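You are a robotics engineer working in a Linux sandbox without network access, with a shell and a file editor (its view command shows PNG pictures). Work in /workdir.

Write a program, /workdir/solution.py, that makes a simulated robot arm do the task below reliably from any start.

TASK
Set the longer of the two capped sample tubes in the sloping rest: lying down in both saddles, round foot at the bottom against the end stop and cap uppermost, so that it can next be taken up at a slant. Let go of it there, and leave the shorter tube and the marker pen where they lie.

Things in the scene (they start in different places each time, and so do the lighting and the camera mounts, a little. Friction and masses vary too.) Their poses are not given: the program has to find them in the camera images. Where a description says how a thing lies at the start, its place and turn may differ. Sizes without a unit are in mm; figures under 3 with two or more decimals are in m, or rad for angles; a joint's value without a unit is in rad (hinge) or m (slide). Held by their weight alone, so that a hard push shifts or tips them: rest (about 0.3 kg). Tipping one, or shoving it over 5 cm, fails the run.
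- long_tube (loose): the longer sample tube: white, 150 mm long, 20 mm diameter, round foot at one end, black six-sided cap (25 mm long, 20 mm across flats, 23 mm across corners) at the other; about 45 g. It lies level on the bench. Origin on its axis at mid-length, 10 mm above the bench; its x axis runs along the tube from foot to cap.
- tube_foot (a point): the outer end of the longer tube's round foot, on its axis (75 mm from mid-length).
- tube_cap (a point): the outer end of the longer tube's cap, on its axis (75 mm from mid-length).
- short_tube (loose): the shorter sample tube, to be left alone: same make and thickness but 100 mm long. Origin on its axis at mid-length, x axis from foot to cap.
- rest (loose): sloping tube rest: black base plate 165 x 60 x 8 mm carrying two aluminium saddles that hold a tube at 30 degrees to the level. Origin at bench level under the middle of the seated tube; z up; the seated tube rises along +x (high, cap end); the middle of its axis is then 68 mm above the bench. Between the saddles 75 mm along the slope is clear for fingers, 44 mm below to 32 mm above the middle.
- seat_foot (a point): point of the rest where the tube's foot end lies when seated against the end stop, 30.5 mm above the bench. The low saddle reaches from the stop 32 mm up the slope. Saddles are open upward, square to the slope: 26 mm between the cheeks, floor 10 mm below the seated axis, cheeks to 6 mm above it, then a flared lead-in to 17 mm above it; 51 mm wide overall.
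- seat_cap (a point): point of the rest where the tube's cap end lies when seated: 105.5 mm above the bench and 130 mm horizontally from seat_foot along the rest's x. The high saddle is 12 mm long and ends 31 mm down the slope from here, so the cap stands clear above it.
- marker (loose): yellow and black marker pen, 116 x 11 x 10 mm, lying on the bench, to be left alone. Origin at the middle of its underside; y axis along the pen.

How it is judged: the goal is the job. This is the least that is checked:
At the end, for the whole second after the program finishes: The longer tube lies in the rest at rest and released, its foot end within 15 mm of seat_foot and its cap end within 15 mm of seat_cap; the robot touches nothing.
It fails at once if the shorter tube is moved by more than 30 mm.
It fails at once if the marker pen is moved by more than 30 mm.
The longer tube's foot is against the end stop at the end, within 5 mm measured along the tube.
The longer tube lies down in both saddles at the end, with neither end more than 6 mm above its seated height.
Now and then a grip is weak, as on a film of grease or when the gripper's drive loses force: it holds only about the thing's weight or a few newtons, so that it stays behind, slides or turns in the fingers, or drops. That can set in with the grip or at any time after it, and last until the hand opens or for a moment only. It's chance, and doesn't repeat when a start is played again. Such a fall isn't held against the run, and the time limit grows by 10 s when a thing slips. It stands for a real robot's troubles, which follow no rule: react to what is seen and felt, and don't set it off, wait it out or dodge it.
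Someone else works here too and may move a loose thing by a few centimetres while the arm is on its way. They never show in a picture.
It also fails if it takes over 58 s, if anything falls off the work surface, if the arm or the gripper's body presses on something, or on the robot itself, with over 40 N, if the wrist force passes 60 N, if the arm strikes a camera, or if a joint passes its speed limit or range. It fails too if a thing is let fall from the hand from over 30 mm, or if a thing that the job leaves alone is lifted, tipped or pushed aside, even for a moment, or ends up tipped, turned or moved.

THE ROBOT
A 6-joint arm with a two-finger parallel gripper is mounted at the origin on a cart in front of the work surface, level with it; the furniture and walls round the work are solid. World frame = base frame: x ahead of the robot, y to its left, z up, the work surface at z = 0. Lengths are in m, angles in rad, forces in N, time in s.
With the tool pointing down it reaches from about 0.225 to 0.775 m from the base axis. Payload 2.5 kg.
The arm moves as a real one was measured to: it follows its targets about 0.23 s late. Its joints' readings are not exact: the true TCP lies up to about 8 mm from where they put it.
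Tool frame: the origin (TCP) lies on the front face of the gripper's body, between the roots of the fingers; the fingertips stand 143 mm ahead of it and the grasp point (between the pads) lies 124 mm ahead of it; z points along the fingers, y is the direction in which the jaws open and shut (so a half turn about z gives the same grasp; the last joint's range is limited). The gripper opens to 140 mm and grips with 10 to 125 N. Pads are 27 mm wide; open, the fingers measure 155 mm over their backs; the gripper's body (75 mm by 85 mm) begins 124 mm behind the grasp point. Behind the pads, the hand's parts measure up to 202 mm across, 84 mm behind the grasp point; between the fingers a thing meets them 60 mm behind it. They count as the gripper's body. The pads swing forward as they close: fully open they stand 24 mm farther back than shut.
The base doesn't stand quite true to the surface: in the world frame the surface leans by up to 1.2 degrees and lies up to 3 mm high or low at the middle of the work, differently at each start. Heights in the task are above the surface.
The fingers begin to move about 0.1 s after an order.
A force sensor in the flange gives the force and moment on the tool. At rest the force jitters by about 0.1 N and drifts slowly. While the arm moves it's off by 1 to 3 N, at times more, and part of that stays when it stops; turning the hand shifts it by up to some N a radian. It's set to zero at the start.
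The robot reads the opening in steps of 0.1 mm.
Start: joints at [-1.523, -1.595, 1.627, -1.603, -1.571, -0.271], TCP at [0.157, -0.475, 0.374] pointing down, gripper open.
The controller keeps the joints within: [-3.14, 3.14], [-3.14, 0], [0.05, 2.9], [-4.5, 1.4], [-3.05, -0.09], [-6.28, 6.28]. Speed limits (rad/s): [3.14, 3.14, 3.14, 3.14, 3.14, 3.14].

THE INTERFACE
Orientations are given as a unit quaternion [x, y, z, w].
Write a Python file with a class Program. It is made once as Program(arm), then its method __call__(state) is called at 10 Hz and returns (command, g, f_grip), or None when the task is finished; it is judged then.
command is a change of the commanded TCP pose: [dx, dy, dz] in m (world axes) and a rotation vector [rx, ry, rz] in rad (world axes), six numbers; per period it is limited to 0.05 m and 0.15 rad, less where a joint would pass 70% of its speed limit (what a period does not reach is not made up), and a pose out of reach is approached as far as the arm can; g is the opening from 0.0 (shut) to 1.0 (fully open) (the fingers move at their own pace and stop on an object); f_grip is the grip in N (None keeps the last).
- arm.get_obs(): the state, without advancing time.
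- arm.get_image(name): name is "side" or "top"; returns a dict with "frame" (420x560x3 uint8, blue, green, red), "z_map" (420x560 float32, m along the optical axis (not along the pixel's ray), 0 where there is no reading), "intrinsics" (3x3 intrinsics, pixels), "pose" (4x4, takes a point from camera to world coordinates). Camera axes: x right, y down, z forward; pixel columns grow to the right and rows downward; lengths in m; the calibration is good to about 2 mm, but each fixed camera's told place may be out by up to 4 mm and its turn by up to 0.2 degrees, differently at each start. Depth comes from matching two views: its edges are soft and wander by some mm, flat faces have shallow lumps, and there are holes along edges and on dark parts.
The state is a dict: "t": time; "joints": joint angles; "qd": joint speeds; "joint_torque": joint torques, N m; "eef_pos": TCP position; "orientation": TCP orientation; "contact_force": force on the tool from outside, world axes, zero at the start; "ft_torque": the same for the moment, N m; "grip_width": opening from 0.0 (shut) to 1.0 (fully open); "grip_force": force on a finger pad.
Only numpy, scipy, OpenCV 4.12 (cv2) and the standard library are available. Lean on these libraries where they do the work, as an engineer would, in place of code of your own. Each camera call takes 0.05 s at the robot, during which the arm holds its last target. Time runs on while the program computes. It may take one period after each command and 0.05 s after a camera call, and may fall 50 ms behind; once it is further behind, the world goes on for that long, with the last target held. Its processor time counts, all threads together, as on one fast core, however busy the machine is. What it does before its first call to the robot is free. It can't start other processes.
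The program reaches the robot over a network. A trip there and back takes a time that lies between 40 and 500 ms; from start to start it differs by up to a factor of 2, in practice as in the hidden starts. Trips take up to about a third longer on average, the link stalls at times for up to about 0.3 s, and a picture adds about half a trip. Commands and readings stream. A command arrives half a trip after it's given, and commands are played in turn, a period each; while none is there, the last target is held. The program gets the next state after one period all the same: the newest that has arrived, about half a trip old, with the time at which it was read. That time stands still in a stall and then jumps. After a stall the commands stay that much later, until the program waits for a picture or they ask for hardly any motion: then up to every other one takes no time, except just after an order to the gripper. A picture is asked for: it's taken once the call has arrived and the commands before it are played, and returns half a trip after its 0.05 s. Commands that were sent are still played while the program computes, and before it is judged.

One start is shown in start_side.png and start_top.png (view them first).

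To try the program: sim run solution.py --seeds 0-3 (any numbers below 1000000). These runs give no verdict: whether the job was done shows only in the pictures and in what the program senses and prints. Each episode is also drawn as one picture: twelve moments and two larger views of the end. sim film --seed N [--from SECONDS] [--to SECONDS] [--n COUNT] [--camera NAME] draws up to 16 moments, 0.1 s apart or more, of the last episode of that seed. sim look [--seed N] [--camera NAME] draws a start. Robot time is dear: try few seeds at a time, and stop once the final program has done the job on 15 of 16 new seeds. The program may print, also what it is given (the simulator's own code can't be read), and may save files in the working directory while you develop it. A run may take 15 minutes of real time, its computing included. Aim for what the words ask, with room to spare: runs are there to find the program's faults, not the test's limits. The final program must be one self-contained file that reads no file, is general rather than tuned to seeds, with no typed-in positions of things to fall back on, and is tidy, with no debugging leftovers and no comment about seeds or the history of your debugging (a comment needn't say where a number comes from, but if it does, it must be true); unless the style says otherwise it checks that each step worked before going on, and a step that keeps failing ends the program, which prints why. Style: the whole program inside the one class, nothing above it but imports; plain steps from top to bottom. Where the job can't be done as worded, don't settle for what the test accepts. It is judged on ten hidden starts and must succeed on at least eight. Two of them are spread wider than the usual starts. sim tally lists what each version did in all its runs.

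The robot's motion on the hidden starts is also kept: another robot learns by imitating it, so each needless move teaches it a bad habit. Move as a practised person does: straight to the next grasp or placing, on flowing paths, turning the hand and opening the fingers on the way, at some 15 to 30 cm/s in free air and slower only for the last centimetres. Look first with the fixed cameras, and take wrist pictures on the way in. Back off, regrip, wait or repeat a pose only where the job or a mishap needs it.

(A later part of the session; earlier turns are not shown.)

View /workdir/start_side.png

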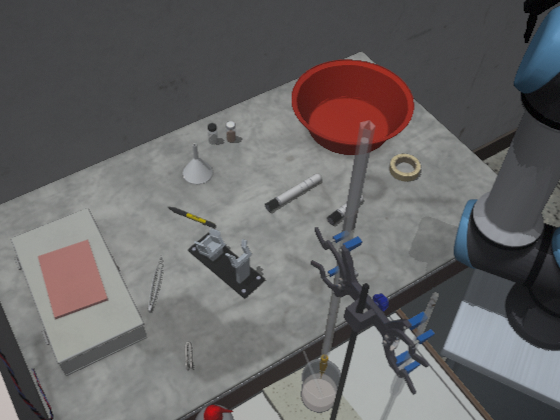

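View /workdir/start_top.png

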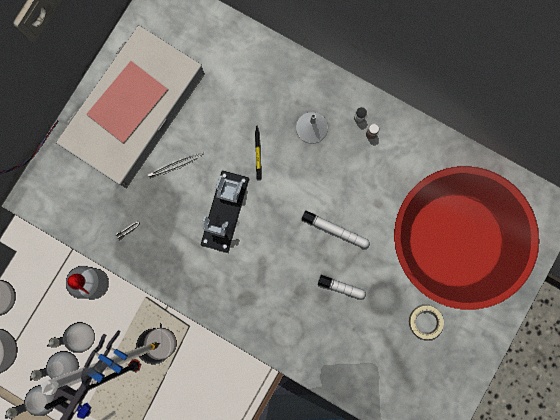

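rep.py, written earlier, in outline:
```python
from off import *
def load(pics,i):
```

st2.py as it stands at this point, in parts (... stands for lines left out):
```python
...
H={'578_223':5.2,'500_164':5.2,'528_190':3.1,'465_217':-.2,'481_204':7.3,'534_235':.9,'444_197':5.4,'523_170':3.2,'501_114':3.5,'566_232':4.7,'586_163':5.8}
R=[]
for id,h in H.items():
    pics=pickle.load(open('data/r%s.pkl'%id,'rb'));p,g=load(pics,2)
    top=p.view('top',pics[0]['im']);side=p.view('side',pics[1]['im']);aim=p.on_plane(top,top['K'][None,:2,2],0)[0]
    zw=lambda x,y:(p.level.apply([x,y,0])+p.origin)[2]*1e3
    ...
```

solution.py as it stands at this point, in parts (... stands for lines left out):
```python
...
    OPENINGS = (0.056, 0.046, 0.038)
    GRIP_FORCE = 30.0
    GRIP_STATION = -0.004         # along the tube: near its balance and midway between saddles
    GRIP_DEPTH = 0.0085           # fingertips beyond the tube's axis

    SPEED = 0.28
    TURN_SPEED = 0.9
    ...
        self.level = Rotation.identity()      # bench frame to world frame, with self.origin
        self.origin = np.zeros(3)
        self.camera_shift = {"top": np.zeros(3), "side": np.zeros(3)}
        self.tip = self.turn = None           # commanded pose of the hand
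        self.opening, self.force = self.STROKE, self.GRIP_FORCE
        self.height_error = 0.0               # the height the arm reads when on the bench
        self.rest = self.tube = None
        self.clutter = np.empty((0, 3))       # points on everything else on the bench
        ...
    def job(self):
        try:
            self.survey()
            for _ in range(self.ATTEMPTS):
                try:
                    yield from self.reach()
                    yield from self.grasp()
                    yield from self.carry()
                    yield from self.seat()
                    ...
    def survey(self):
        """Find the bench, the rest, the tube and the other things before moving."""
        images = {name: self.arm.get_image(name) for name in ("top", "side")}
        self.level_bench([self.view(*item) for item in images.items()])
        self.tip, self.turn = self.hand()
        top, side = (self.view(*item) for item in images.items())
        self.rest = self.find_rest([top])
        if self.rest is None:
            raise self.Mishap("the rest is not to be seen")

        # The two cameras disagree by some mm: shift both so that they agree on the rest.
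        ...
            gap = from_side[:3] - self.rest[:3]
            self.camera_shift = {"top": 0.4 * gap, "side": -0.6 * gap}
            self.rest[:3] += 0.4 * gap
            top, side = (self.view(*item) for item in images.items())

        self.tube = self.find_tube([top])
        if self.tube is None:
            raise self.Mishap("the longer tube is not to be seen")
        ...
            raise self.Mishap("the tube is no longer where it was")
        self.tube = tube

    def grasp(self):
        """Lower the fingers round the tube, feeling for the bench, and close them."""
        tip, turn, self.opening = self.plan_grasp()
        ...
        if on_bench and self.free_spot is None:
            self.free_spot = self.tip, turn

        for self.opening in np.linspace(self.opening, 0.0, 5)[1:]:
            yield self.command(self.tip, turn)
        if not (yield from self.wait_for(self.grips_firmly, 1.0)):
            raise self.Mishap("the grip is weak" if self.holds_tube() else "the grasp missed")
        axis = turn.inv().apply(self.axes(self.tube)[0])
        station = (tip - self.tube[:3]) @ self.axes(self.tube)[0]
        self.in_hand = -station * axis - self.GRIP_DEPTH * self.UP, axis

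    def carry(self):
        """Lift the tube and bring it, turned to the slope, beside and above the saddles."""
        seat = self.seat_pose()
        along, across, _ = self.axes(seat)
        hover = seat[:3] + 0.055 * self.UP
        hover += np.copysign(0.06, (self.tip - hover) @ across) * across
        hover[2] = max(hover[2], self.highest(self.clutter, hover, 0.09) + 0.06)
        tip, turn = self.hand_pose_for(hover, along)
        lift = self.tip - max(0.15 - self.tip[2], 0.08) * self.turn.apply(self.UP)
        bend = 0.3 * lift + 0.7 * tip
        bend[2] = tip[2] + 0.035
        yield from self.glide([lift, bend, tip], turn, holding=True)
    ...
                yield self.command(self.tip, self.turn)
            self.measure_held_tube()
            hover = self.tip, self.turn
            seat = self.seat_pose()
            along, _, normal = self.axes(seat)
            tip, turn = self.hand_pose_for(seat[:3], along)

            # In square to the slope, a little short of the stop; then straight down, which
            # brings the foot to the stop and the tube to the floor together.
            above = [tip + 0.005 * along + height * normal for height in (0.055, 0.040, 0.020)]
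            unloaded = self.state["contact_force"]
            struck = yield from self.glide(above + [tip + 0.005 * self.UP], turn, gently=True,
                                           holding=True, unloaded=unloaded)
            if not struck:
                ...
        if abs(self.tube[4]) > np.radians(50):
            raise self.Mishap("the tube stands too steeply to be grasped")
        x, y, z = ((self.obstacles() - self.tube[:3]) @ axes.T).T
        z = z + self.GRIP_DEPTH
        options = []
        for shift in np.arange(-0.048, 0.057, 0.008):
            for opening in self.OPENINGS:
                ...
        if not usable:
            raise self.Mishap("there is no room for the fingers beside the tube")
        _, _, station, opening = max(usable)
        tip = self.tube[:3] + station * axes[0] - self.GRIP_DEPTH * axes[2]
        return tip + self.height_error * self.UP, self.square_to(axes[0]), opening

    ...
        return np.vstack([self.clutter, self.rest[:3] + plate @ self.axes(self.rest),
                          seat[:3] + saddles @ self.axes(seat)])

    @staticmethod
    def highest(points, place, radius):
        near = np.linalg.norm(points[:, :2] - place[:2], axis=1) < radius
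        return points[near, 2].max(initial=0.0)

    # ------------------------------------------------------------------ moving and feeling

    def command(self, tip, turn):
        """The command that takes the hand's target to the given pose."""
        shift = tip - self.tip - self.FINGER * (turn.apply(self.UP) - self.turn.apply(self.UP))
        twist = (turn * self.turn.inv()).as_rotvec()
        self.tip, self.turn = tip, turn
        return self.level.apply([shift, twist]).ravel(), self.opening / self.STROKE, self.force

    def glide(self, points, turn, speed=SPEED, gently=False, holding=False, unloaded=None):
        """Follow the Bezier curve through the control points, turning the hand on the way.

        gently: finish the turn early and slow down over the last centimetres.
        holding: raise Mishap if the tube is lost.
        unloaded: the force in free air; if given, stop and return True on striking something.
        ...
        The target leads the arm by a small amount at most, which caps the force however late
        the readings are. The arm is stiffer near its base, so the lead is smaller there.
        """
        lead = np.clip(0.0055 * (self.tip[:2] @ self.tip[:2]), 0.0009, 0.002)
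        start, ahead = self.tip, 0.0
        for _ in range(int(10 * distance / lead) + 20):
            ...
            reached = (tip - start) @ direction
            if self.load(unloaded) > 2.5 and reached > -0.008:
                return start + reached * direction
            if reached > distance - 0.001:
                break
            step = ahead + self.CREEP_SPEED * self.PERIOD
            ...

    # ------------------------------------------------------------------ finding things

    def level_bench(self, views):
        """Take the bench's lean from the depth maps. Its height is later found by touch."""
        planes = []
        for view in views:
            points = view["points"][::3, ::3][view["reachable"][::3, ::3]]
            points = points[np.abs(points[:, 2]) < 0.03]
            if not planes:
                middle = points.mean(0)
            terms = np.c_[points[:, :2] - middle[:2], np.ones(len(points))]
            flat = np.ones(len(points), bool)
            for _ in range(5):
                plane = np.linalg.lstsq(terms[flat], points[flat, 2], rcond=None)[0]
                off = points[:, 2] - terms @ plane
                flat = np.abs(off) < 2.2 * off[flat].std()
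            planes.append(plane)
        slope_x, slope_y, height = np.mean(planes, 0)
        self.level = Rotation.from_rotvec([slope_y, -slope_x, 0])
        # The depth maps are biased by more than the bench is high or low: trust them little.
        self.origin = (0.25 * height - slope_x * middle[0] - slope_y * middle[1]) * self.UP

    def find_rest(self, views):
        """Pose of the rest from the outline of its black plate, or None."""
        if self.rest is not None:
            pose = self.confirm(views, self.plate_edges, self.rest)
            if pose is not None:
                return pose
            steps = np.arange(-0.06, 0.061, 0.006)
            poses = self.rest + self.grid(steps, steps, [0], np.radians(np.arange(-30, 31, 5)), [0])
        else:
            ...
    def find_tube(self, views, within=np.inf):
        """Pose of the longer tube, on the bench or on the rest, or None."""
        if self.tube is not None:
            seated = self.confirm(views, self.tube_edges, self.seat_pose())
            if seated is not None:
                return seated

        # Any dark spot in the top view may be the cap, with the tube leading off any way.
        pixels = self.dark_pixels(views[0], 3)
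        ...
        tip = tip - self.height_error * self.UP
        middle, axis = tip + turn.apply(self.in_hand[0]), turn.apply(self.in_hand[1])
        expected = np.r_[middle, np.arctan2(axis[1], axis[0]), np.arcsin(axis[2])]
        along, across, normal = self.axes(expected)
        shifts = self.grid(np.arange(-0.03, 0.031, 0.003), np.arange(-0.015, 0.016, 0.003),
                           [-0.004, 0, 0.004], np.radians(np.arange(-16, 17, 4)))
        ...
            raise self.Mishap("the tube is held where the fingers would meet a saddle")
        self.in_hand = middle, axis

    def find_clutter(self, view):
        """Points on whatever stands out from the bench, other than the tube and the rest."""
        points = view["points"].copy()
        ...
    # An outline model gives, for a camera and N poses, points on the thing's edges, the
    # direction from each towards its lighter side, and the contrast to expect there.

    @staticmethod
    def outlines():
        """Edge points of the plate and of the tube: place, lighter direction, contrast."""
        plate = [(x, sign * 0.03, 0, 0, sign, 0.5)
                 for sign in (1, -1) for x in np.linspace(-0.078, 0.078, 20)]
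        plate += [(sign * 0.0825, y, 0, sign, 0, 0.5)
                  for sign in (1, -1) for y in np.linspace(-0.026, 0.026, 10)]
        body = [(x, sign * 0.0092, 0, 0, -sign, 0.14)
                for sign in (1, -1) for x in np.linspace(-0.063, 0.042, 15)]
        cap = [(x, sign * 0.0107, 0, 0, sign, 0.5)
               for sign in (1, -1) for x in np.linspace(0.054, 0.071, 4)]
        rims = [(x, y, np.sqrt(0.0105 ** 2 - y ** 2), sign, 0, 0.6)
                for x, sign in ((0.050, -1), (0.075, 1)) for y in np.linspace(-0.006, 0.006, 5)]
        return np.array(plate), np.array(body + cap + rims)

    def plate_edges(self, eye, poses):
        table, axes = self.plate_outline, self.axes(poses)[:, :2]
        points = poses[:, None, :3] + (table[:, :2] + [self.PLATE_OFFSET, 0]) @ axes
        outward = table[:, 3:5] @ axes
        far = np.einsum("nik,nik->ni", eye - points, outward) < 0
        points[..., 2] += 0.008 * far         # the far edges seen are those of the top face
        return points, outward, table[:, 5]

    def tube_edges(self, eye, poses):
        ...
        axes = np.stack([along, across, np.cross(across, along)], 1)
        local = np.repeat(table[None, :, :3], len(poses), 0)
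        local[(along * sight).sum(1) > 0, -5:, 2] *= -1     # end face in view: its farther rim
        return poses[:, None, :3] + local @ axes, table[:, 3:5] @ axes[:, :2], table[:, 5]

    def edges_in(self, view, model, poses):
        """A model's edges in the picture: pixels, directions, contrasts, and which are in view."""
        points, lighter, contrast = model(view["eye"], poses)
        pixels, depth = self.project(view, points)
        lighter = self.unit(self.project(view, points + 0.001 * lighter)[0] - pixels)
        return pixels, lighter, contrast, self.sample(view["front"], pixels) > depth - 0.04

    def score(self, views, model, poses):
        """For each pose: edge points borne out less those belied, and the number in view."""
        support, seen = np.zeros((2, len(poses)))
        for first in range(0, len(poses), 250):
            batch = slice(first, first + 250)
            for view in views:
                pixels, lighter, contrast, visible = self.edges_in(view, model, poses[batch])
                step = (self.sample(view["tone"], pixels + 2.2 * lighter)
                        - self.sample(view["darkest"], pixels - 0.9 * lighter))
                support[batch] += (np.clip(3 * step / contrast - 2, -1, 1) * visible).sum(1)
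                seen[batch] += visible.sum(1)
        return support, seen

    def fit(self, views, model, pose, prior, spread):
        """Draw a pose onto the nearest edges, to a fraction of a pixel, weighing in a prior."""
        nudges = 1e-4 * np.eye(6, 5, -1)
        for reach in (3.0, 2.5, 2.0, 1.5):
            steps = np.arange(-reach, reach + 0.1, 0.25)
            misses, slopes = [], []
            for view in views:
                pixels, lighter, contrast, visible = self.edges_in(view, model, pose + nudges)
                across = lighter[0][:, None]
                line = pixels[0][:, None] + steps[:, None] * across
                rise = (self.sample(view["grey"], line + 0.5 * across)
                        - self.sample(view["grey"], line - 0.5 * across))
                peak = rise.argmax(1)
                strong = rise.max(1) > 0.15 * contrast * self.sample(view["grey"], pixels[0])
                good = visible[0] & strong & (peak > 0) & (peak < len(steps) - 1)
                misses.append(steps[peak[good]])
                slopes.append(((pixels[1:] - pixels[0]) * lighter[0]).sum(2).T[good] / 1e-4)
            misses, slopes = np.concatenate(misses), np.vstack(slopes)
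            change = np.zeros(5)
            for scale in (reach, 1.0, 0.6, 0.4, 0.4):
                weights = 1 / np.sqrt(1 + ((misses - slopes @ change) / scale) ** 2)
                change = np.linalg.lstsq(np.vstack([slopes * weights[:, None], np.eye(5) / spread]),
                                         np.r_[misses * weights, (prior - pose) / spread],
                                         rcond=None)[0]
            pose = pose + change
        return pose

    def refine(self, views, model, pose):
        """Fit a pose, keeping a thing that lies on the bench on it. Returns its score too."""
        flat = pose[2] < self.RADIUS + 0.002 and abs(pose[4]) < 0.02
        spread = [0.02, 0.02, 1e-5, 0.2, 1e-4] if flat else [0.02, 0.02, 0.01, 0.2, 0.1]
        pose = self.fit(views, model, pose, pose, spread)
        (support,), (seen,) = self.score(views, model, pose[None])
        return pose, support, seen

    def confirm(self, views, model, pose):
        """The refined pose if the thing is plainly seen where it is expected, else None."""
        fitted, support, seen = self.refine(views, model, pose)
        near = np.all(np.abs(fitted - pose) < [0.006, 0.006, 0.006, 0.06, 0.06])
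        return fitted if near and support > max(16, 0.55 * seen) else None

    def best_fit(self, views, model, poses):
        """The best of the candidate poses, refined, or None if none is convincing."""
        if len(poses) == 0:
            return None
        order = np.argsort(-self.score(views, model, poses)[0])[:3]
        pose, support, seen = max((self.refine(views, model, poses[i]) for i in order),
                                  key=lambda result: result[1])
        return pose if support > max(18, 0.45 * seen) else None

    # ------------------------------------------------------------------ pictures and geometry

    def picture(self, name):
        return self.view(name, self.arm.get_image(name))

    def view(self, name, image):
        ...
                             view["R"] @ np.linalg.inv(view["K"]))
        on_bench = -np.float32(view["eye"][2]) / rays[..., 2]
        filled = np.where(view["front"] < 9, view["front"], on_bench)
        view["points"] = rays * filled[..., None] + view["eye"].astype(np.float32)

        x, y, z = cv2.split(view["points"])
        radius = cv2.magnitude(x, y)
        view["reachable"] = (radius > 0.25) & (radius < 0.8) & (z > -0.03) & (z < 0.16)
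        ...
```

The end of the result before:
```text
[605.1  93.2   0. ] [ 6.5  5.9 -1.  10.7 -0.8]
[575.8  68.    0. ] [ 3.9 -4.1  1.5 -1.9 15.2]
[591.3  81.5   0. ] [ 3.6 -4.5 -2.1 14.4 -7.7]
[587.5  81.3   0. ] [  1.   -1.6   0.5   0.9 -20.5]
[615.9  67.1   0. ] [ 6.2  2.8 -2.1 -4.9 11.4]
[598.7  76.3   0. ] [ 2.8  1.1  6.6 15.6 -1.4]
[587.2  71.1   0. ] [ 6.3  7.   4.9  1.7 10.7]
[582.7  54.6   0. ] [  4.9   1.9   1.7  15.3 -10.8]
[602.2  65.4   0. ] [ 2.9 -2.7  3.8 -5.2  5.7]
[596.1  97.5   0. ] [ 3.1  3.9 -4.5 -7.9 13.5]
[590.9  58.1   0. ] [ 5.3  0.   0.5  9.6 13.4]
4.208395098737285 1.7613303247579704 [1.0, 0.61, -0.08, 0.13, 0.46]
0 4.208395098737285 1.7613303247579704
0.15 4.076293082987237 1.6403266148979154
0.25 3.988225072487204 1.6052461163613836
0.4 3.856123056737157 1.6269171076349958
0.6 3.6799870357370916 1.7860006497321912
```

```bash
cd /workdir; python3 - <<'E'
s=open('solution.py').read()
def sub(a,b,new):
    global s
    i=s.index(a); j=s.index(b,i); s=s[:i]+new+s[j:]
def rep(a,b):
    global s
    assert a in s,a
    s=s.replace(a,b)
rep("""    GRIP_DEPTH = 0.0085           # fingertips beyond the tube's axis
""","""    TIP_CLEARANCE = 0.003         # closed fingertips above the bench
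    GRIP_DEPTH = 0.013            # fingertips beyond the tube's axis, where there is room
    HEIGHT_ERROR = 0.004          # what the arm reads on average with its tips on the bench
""")
rep("self.height_error = 0.0               # the height the arm reads when on the bench","self.height_error = self.HEIGHT_ERROR")
rep("""        self.tip = self.turn = None ""","""        self.blind = {"top": False, "side": False}    # pixels behind tall furniture
        self.tip = self.turn = None """)
rep("for _ in range(self.ATTEMPTS):","for attempt in range(self.ATTEMPTS):")
rep("yield from self.grasp()","yield from self.grasp(feel_for_bench=attempt > 0)")
sub("    def grasp(self)","        for self.opening in",'''    def grasp(self, feel_for_bench):
        """Lower the fingers round the tube and close them."""
        tip, turn, self.opening = self.plan_grasp()
        down = turn.apply(self.UP)
        on_bench = self.tube[2] < self.RADIUS + 0.001
        feel = feel_for_bench and on_bench
        unloaded = self.arm.get_obs()["contact_force"]
        height = max((tip - self.tip) @ down, 0.05)
        path = [tip - height * down, tip - 0.7 * height * down, tip]
        if (yield from self.glide(path, turn, gently=True, unloaded=unloaded)):
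            raise self.Mishap("the fingers struck something on the way down")

        touch = yield from self.creep(down, 0.012 if feel else 0.0, unloaded)
        if touch is not None:
            swing = 0.021 * (self.opening / self.STROKE) ** 2         # pads advance on closing
            if feel:
                self.height_error = touch[2] + swing
            yield self.command(touch - (swing + self.TIP_CLEARANCE) * down, turn)
        elif feel:
            raise self.Mishap("the bench was not felt")
        if on_bench and self.free_spot is None:
            self.free_spot = self.tip, turn

''')
sub("        axis = turn.inv().apply(self.axes(self.tube)[0])","    def carry",'''        middle = self.tube[:3] + self.height_error * self.UP - self.tip
        self.in_hand = turn.inv().apply([middle, self.axes(self.tube)[0]])

''')
rep("        z = z + self.GRIP_DEPTH\n","        depth = min(self.GRIP_DEPTH, self.tube[2] - self.TIP_CLEARANCE)\n        z = z + depth\n")
rep("station * axes[0] - self.GRIP_DEPTH * axes[2]","station * axes[0] - depth * axes[2]")
rep("np.clip(0.0055 * (self.tip[:2] @ self.tip[:2]), 0.0009, 0.002)","np.clip(0.006 * (self.tip[:2] @ self.tip[:2]), 0.001, 0.002)")
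rep("if reached > distance - 0.001:","if reached > distance - 0.0008:")
rep("tip + 0.005 * self.UP], turn","tip + 0.0055 * self.UP], turn")
sub("    def level_bench","    def find_rest",'''    def level_bench(self, views):
        """Fit the bench's plane to the depth maps, round the spot the top camera looks at."""
        middle = self.on_plane(views[0], views[0]["K"][None, :2, 2], 0.0)[0]
        planes = []
        for view in views:
            points = view["points"][::3, ::3][view["reachable"][::3, ::3]] - middle
            points = points[(np.abs(points[:, 2]) < 0.03) & (np.linalg.norm(points, axis=1) < 0.4)]
            terms = np.c_[points[:, :2], np.ones(len(points))]
            flat = np.ones(len(points), bool)
            for _ in range(5):
                plane = np.linalg.lstsq(terms[flat], points[flat, 2], rcond=None)[0]
                off = points[:, 2] - terms @ plane
                flat = np.abs(off) < 2.2 * off[flat].std()
            planes.append(plane)
        slope_x, slope_y, height = np.mean(planes, 0)
        self.level = Rotation.from_rotvec([slope_y, -slope_x, 0])
        # The depth maps are biased by more than the bench is high or low: trust them little.
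        self.origin = (0.25 * height - slope_x * middle[0] - slope_y * middle[1]) * self.UP

    @staticmethod
    def blind_spots(view, image):
        """Pixels covered by tall things, whose thin ends show only as holes in the depth map."""
        tall = view["points"][..., 2] > 0.3
        _, patches = cv2.connectedComponents((tall | (image["z_map"] == 0)).astype(np.uint8))
        return np.isin(patches, np.unique(patches[tall])) & (image["z_map"] == 0)

''')
rep("""        self.level_bench([self.view(*item) for item in images.items()])
""","""        top, side = (self.view(*item) for item in images.items())
        self.level_bench([top, side])
        self.blind["side"] = self.blind_spots(side, images["side"])
""")
rep("""        view["points"] = rays * filled[..., None] + view["eye"].astype(np.float32)
""","""        view["points"] = rays * filled[..., None] + view["eye"].astype(np.float32)
        view["front"][self.blind[name]] = 0
""")
rep('''            seated = self.confirm(views, self.tube_edges, self.seat_pose())
            if seated is not None:
                return seated
''','''            seat = self.seat_pose()
            along, across, _ = np.c_[self.axes(seat), np.zeros((3, 2))]
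            poses = seat + np.outer(np.arange(-0.015, 0.031, 0.003), along)
            play = np.array([0.03 * along, 0.002 * across, [0, 0, 0.001, 0, 0], [0, 0, 0, 0.02, 0]])
            in_saddles = self.best_fit(views, self.tube_edges, poses, seat, play)
            if in_saddles is not None:
                return in_saddles
''')
sub("        along, across, normal = self.axes(expected)","    def find_clutter",'''        axes = np.c_[self.axes(expected), np.zeros((3, 2))]
        slides, sways = np.arange(-0.03, 0.031, 0.003), np.arange(-0.015, 0.016, 0.003)
        poses = expected + self.grid(slides, sways, [-0.008, -0.004, 0, 0.004, 0.008]) @ axes

        # Height and slope are known from the grasp; the place along and across much less so.
        play = np.vstack([np.diag([0.006, 0.006, 0.0015, 0.008, 0.004]), 0.008 * axes[0]])
        pose = self.best_fit(views, self.tube_edges, poses, expected, play)
        if pose is None:
            swung = self.grid(slides[::2], sways[::2], np.radians(np.arange(-80, 81, 5)))
            swung = expected + swung @ [axes[0], axes[1], [0, 0, 0, 0, 1]]
            if self.best_fit(views, self.tube_edges, swung) is None:
                pose = self.best_fit(views[:1], self.tube_edges, poses, expected, play)
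        if pose is None:
            raise self.Mishap("the tube has turned in the fingers")
        middle, axis = turn.inv().apply([pose[:3] - tip, self.axes(pose)[0]])
        if not -0.028 < -middle @ axis < 0.020:
            raise self.Mishap("the tube is held where the fingers would meet a saddle")
        self.in_hand = middle, axis

''')
sub("    @staticmethod\n    def outlines","    def plate_edges",'''    @staticmethod
    def outlines():
        """Edge points of the plate and the tube: x, y, z, lighter way (x, y), contrast, weight."""
        plate = [(x, sign * 0.03, 0, 0, sign, 0.5, 1)
                 for sign in (1, -1) for x in np.linspace(-0.078, 0.078, 20)]
        plate += [(sign * 0.0825, y, 0, sign, 0, 0.5, 1)
                  for sign in (1, -1) for y in np.linspace(-0.026, 0.026, 10)]
        body = [(x, sign * 0.0092, 0, 0, -sign, 0.14, 0.8)
                for sign in (1, -1) for x in np.linspace(-0.063, 0.042, 15)]
        cap = [(x, sign * 0.0107, 0, 0, sign, 0.5, 1)
               for sign in (1, -1) for x in np.linspace(0.054, 0.071, 4)]
        # Where cap meets body counts most: it looks the same against any background.
        rims = [(x, y, np.sqrt(0.0105 ** 2 - y ** 2), sign, 0, contrast, weight)
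                for x, sign, contrast, weight in ((0.050, -1, 0.9, 4), (0.075, 1, 0.5, 0.6))
                for y in np.linspace(-0.006, 0.006, 5)]
        return np.array(plate), np.array(body + cap + rims)

''')
rep("return points, outward, table[:, 5]","return points, outward, table[:, 5:].T")
rep("@ axes[:, :2], table[:, 5]","@ axes[:, :2], table[:, 5:].T")
sub("    def edges_in","    # ------------------------------------------------------------------ pictures",'''    def edges_in(self, view, model, poses):
        """A model's edges in a picture: pixels, directions, contrasts, weights (0 if hidden)."""
        points, lighter, (contrast, weight) = model(view["eye"], poses)
        pixels, depth = self.project(view, points)
        lighter = self.unit(self.project(view, points + 0.001 * lighter)[0] - pixels)
        visible = self.sample(view["front"], pixels) > depth - 0.04
        return pixels, lighter, contrast, weight * visible

    def score(self, views, model, poses):
        """For each pose: weight of the edges borne out less those belied, and of all in view."""
        support, seen = np.zeros((2, len(poses)))
        for first in range(0, len(poses), 250):
            batch = slice(first, first + 250)
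            for view in views:
                pixels, lighter, contrast, weight = self.edges_in(view, model, poses[batch])
                step = (self.sample(view["tone"], pixels + 2.2 * lighter)
                        - self.sample(view["darkest"], pixels - 0.9 * lighter))
                support[batch] += (np.clip(3 * step / contrast - 2, -1, 1) * weight).sum(1)
                seen[batch] += weight.sum(1)
        return support, seen

    def refine(self, views, model, pose, prior=None, play=None):
        """Draw a pose onto the nearest edges, to a fraction of a pixel. Returns its score too.

        The rows of play are the ways in which the pose may differ from prior, each of the size
        to expect. Without them, a thing that lies on the bench stays on it; any other is free.
        """
        if play is None:
            flat = pose[2] < self.RADIUS + 0.001 and abs(pose[4]) < 0.01
            prior, play = pose, np.diag([0.02, 0.02, 0.005, 0.2, 0.03])[[0, 1, 3] if flat else ...]
        amounts = (pose - prior) @ np.linalg.pinv(play)
        nudges = 0.01 * np.vstack([np.zeros(5), play])
        for reach in (3.0, 2.5, 2.0, 1.5):
            steps = np.arange(-reach, reach + 0.1, 0.25)
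            misses, slopes = [], []
            for view in views:
                poses = prior + amounts @ play + nudges
                pixels, lighter, contrast, weight = self.edges_in(view, model, poses)
                across = lighter[0][:, None]
                line = pixels[0][:, None] + steps[:, None] * across
                rise = (self.sample(view["grey"], line + 0.5 * across)
                        - self.sample(view["grey"], line - 0.5 * across))
                peak = rise.argmax(1)
                strong = rise.max(1) > 0.15 * contrast * self.sample(view["grey"], pixels[0])
                good = (weight[0] > 0) & strong & (peak > 0) & (peak < len(steps) - 1)
                misses.append(steps[peak[good]])
                slopes.append(((pixels[1:] - pixels[0]) * lighter[0]).sum(2).T[good] / 0.01)
            misses, slopes = np.concatenate(misses), np.vstack(slopes)
            change = np.zeros(len(play))
            for scale in (reach, 1.0, 0.6, 0.4, 0.4):       # least squares, outliers played down
                trust = 1 / np.sqrt(1 + ((misses - slopes @ change) / scale) ** 2)
                change = np.linalg.lstsq(np.vstack([slopes * trust[:, None], np.eye(len(play))]),
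                                         np.r_[misses * trust, -amounts], rcond=None)[0]
            amounts = amounts + change
        pose = prior + amounts @ play
        (support,), (seen,) = self.score(views, model, pose[None])
        return pose, support, seen

    def confirm(self, views, model, pose):
        """The refined pose if the thing is plainly seen where it is expected, else None."""
        fitted, support, seen = self.refine(views, model, pose)
        near = np.all(np.abs(fitted - pose) < [0.004, 0.004, 0.004, 0.05, 0.05])
        return fitted if near and support > max(30, 0.6 * seen) else None

    def best_fit(self, views, model, poses, prior=None, play=None):
        """The best of the candidate poses, refined, or None if none is convincing."""
        if len(poses) == 0:
            return None
        order = np.argsort(-self.score(views, model, poses)[0])[:4]
        fits = [self.refine(views, model, poses[i], prior, play) for i in order]
        pose, support, seen = max(fits, key=lambda fit: fit[1])
        return pose if support > max(25, 0.5 * seen) else None

''')
open('solution.py','w').write(s)
E
cat > repall.py <<'E'
from rep import *
T=[];show=sys.argv[1]; ids=sys.argv[2:] or [f[6:-4] for f in sorted(glob.glob('data/r*.pkl'))]
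for id in ids:
    pics=pickle.load(open('data/r%s.pkl'%id,'rb'))
    for i,x in enumerate(pics):
        ph=x['ph']
        if i<2 or x['n']!='top' or ph!=show: continue
        p,grp=load(pics,i);p.blind['side']=p.blind_spots(p.view('side',pics[1]['im']),pics[1]['im'])
        vs=[p.view(g['n'],g['im']) for g in grp];t=time.process_time();m=''
        if ph=='seat':
            p.state=grp[-1]['st'];e=held(p)
            try: p.measure_held_tube()
            except p.Mishap as x: m=str(x)
            tube=held(p);ref=e
        elif ph=='reach':
            ref=p.tube;tube=p.confirm(vs[:1],p.tube_edges,p.tube)
            if tube is None: m='search';tube=p.find_tube(vs,.08)
        else:
            r=p.find_rest(vs)
            if r is None: m='norest'
            else: p.rest=r
            tube=p.find_tube(vs);ref=p.seat_pose()
        print(len(T),id,i,'%.2f'%(time.process_time()-t),m,None if tube is None else np.r_[p.axes(ref)@(tube-ref)[:3],(tube-ref)[3:]]*U,*[np.ravel(p.score([v],p.tube_edges,tube[None])) for v in vs if tube is not None])
        T.append(draw(p,zip((vs*2)[:2],[cv2.convertScaleAbs(g['im']['frame'],alpha=1.3) for g in (grp*2)[:2]]),[(p.tube_edges,tube)],3,45,(p.rest if tube is None else tube)[:3]))
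        cv2.putText(T[-1],str(len(T)-1),(3,16),0,.6,(0,255,255),2)
while len(T)%3:T.append(0*T[0])
cv2.imwrite('v_%s.png'%show,np.vstack([np.hstack(T[i:i+3]) for i in range(0,len(T),3)]))
E
export OMP_NUM_THREADS=1; python3 repall.py seat; python3 repall.py look_again;  python3 repall.py reach
```

View /workdir/v_seat.png

View /workdir/v_look_again.png

```text
0 444_197 3 0.23  [-0.8 -2.   0.2  0.  -0. ] [43.4 44.6] [3.2 4.8]
1 444_197 12 0.20  [-0.1 -2.4  0.6 -0.  -0. ] [43.8 43.8] [5.6 5.6]
2 444_197 17 0.19  [ 2.  -1.  -0.  -0.2 -0. ] [45.4 45.4] [42. 51.]
3 465_217 4 0.20  [-0.3 -0.  -0.5 -0.1 -0. ] [43.8 43.8] [27.9 32.8]
4 481_204 3 0.18  [ 3.2 -3.2 -0.1 -0.1 -0. ] [45.4 45.4] [28.4 45. ]
5 481_204 8 0.17  [ 2.8 -3.   0.2 -0.1 -0. ] [43.8 43.8] [29.4 43.2]
6 481_204 13 0.15  [ 2.9 -3.3  0.9 -0.1 -0. ] [44.6 44.6] [30.  44.2]
7 481_204 18 0.16  [ 3.  -3.2  0.8 -0.1 -0. ] [45.4 45.4] [30.6 43. ]
8 500_164 3 0.18  [-3.6 -4.  -1.7 -0.  -0. ] [42.2 45.4] [20.5 42.2]
9 501_114 4 0.20  [-1.2  1.7 -0.4 -0.2 -0. ] [45.4 45.4] [34.8 41. ]
10 501_114 9 0.20  [-1.1  0.7 -2.8 -0.  -0. ] [47. 47.] [37.7 51.8]
11 501_114 14 0.21  [-1.6  0.8 -3.7  0.1 -0. ] [45.3 46.2] [38.7 51. ]
12 523_170 3 0.16  [-1.6 -3.7 -0.5 -0.1 -0. ] [44.6 44.6] [38.6 49.8]
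13 523_170 8 0.21  [ 0.4 -2.9 -0.3 -0.   0. ] [43.7 46.2] [40.4 52.6]
14 523_170 13 0.20  [ 1.5 -2.8 -2.9 -0.  -0. ] [44.6 44.6] [39.6 50.2]
15 528_190 4 0.18  [-6.9 -8.  -0.2 -0.1 -0. ] [46.2 46.2] [35.  49.4]
16 534_235 3 0.12  [-1.7 -3.2 -2.  -0.1 -0. ] [44.7 45.4] [36.9 48.6]
17 566_232 4 0.22  [-1.5 -5.7 -0.9  0.  -0. ] [42.1 44.6] [38.5 50.2]
18 566_232 9 0.17  [ 1.6 -7.1  1.1 -0.1  0. ] [42.2 42.2] [35.2 52.6]
19 566_232 14 0.22  [ 1.3 -7.6  1.3 -0.  -0. ] [41.5 46.2] [35.4 52.6]
20 566_232 21 0.18  [ 0.5 -5.3 -1.5  0.1 -0. ] [39.8 43. ] [47.2 52.6]
21 578_223 3 0.17  [-1.9 -7.3 -0.8 -0.1 -0. ] [42.4 43.8] [41.3 51.8]
22 586_163 3 0.16  [-2.1 -5.1 -2.  -0.1 -0. ] [40. 47.] [16.7 49.4]
0 444_197 5 0.26  [-26.1  24.3 -49.4 -16.4 -30.4] [24.4 32.4] [18.1 43. ]
1 444_197 9 0.33  [-113.9   -1.2   22.9    2.9  -16.6] [45.2 47.8] [48.4 51.8]
2 444_197 14 0.04  [-2.1 -0.   0.1 -0.2  0. ] [45.1 48.6] [26.4 34.2]
3 444_197 19 0.06  [-1.2 -1.   0.2  0.3  0. ] [50.  53.4] [29.6 35. ]
4 465_217 6 0.07  [-1.8 -0.2  0.1 -1.1  0. ] [48.  50.2] [50.3 55. ]
5 481_204 5 0.07  [-1.5  0.5  0.3 -0.6  0. ] [51. 51.] [50.6 55. ]
6 481_204 10 0.07  [-1.8  0.5  0.4 -0.4  0. ] [50.2 50.2] [51.6 55. ]
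7 481_204 15 0.05  [-1.4  0.9  0.4 -0.7  0. ] [50.2 50.2] [51.6 55. ]
8 481_204 20 0.06  [-1.4  1.2  0.4 -0.3  0. ] [50.6 51. ] [51.6 55. ]
9 500_164 5 0.05  [-2.  -0.2 -0.1 -0.6  0. ] [50.2 54.2] [37.5 55. ]
10 501_114 6 0.07  [-0.9 -1.   0.3 -0.8  0. ] [55. 55.] [41.8 55. ]
11 501_114 11 0.08  [-0.9 -0.5  0.5  0.7  0. ] [55. 55.] [45.1 55. ]
12 501_114 16 0.51  [-53.6  -7.2  33.3  -5.7   5.1] [22.4 38.2] [37.8 50.2]
13 501_114 18 0.50  [-114.6    0.8   24.    -1.6  -16.5] [54.2 54.2] [38.4 55. ]
14 501_114 21 0.40  [-115.6    2.4   23.7   -3.9  -16.8] [37.4 39. ] [36.9 55. ]
15 523_170 5 0.08  [-0.8  0.3  0.3  0.1  0. ] [49.5 50.2] [47.4 55. ]
16 523_170 10 0.07  [-1.  -0.6  0.3  0.   0. ] [50.2 51.8] [46.3 55. ]
17 523_170 15 0.06  [-1.5 -0.7  0.3  0.4  0. ] [52.6 52.6] [46.4 55. ]
18 528_190 6 0.07  [0.2 0.1 0.1 0.2 0. ] [51.8 51.8] [45.4 55. ]
19 534_235 5 0.07  [-1.   0.1  0.2 -0.6  0. ] [50.9 51. ] [52.3 55. ]
20 566_232 6 0.08  [-1.8  0.6  0.5  0.3  0. ] [47.8 47.8] [46.4 55. ]
21 566_232 11 0.07  [-1.4  0.4  0.5  0.1  0. ] [45.4 47. ] [39.7 55. ]
22 566_232 16 0.45  None
23 566_232 18 0.49  [-120.9    0.3   27.8    0.2  -15.9] [52.6 52.6] [43.6 55. ]
24 566_232 23 0.06  [-1.1 -1.2  0.4 -1.4  0. ] [45.7 48.6] [39. 55.]
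25 578_223 5 0.07  [-1.6  0.5  0.2 -1.   0. ] [45.6 52.6] [36.2 55. ]
26 586_163 5 0.07  [-1.4 -0.4  0.2  0.4  0. ] [38.7 50.2] [36.4 55. ]
0 444_197 2 0.01  [-0.2 -0.5 -0.  -0.1  0. ] [47.8 47.8]
1 444_197 7 0.50 search [ -70.7 -127.4   -1.9   57.6  -32.3] [52.4 55. ] [52.7 55. ]
2 444_197 11 0.01  [-0.3  0.7 -0.1 -0.7  0. ] [48.2 54.2]
3 444_197 16 0.01  [-0.2 -0.3 -0.1 -0.4 -0.1] [51.3 55. ]
4 465_217 2 0.36 search [22.5 10.8  0.  -0.3  0. ] [49.4 51. ] [53.4 55. ]
5 481_204 2 0.01  [-0.5  0.8 -0.  -0.8  0. ] [45.4 45.4]
6 481_204 7 0.01  [-0.1 -0.5 -0.1  0.9 -0.1] [55. 55.]
7 481_204 12 0.01  [-0.1 -0.7 -0.1  1.4 -0.2] [55. 55.]
8 481_204 17 0.01  [-0.2 -0.7  0.   1.1 -0.1] [55. 55.]
9 500_164 2 0.01  [-0.6  0.7  0.  -1.1  0. ] [38.2 43. ]
10 501_114 2 0.27 search [ 12.  -10.8   0.    0.3   0. ] [52.4 52.6] [51.5 51.8]
11 501_114 8 0.01  [-0.  -0.5  0.3  1.2  0.2] [55. 55.]
12 501_114 13 0.01  [-0.1 -0.1  0.4  0.2  0.2] [55. 55.]
13 501_114 20 0.01  [ 0.2  0.5 -0.2 -1.7 -0. ] [44.6 49.4]
14 523_170 2 0.01  [-0.4  0.5 -0.  -0.4  0. ] [43.8 43.8]
15 523_170 7 0.01  [-0.  -0.1 -0.3  0.2 -0.1] [55. 55.]
16 523_170 12 0.01  [ 0.1  0.  -0.1 -0.  -0. ] [55. 55.]
17 528_190 2 0.18 search [ -2.  -18.3   0.   -0.8   0. ] [47. 47.] [47.8 47.8]
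18 534_235 2 0.01  [-1.2 -0.7  0.   0.8  0. ] [45.4 45.4]
19 566_232 2 0.31 search [ 1.5 18.7  0.   2.5 -0. ] [33.4 33.4] [39.1 53.4]
20 566_232 8 0.01  [-0.3 -0.2 -0.2  0.1 -0.1] [53.4 53.4]
21 566_232 13 0.01  [-0.1 -0.4 -0.1 -0.2 -0. ] [54.2 54.2]
22 566_232 20 0.33 search [18.   4.5 42.2  4.9 12. ] [54.2 54.2]
23 578_223 2 0.01  [-0.1 -0.1 -0.  -0.2  0. ] [51. 51.]
24 586_163 2 0.01  [-1.4  0.6  0.  -0.6  0. ] [46.2 46.2]
```

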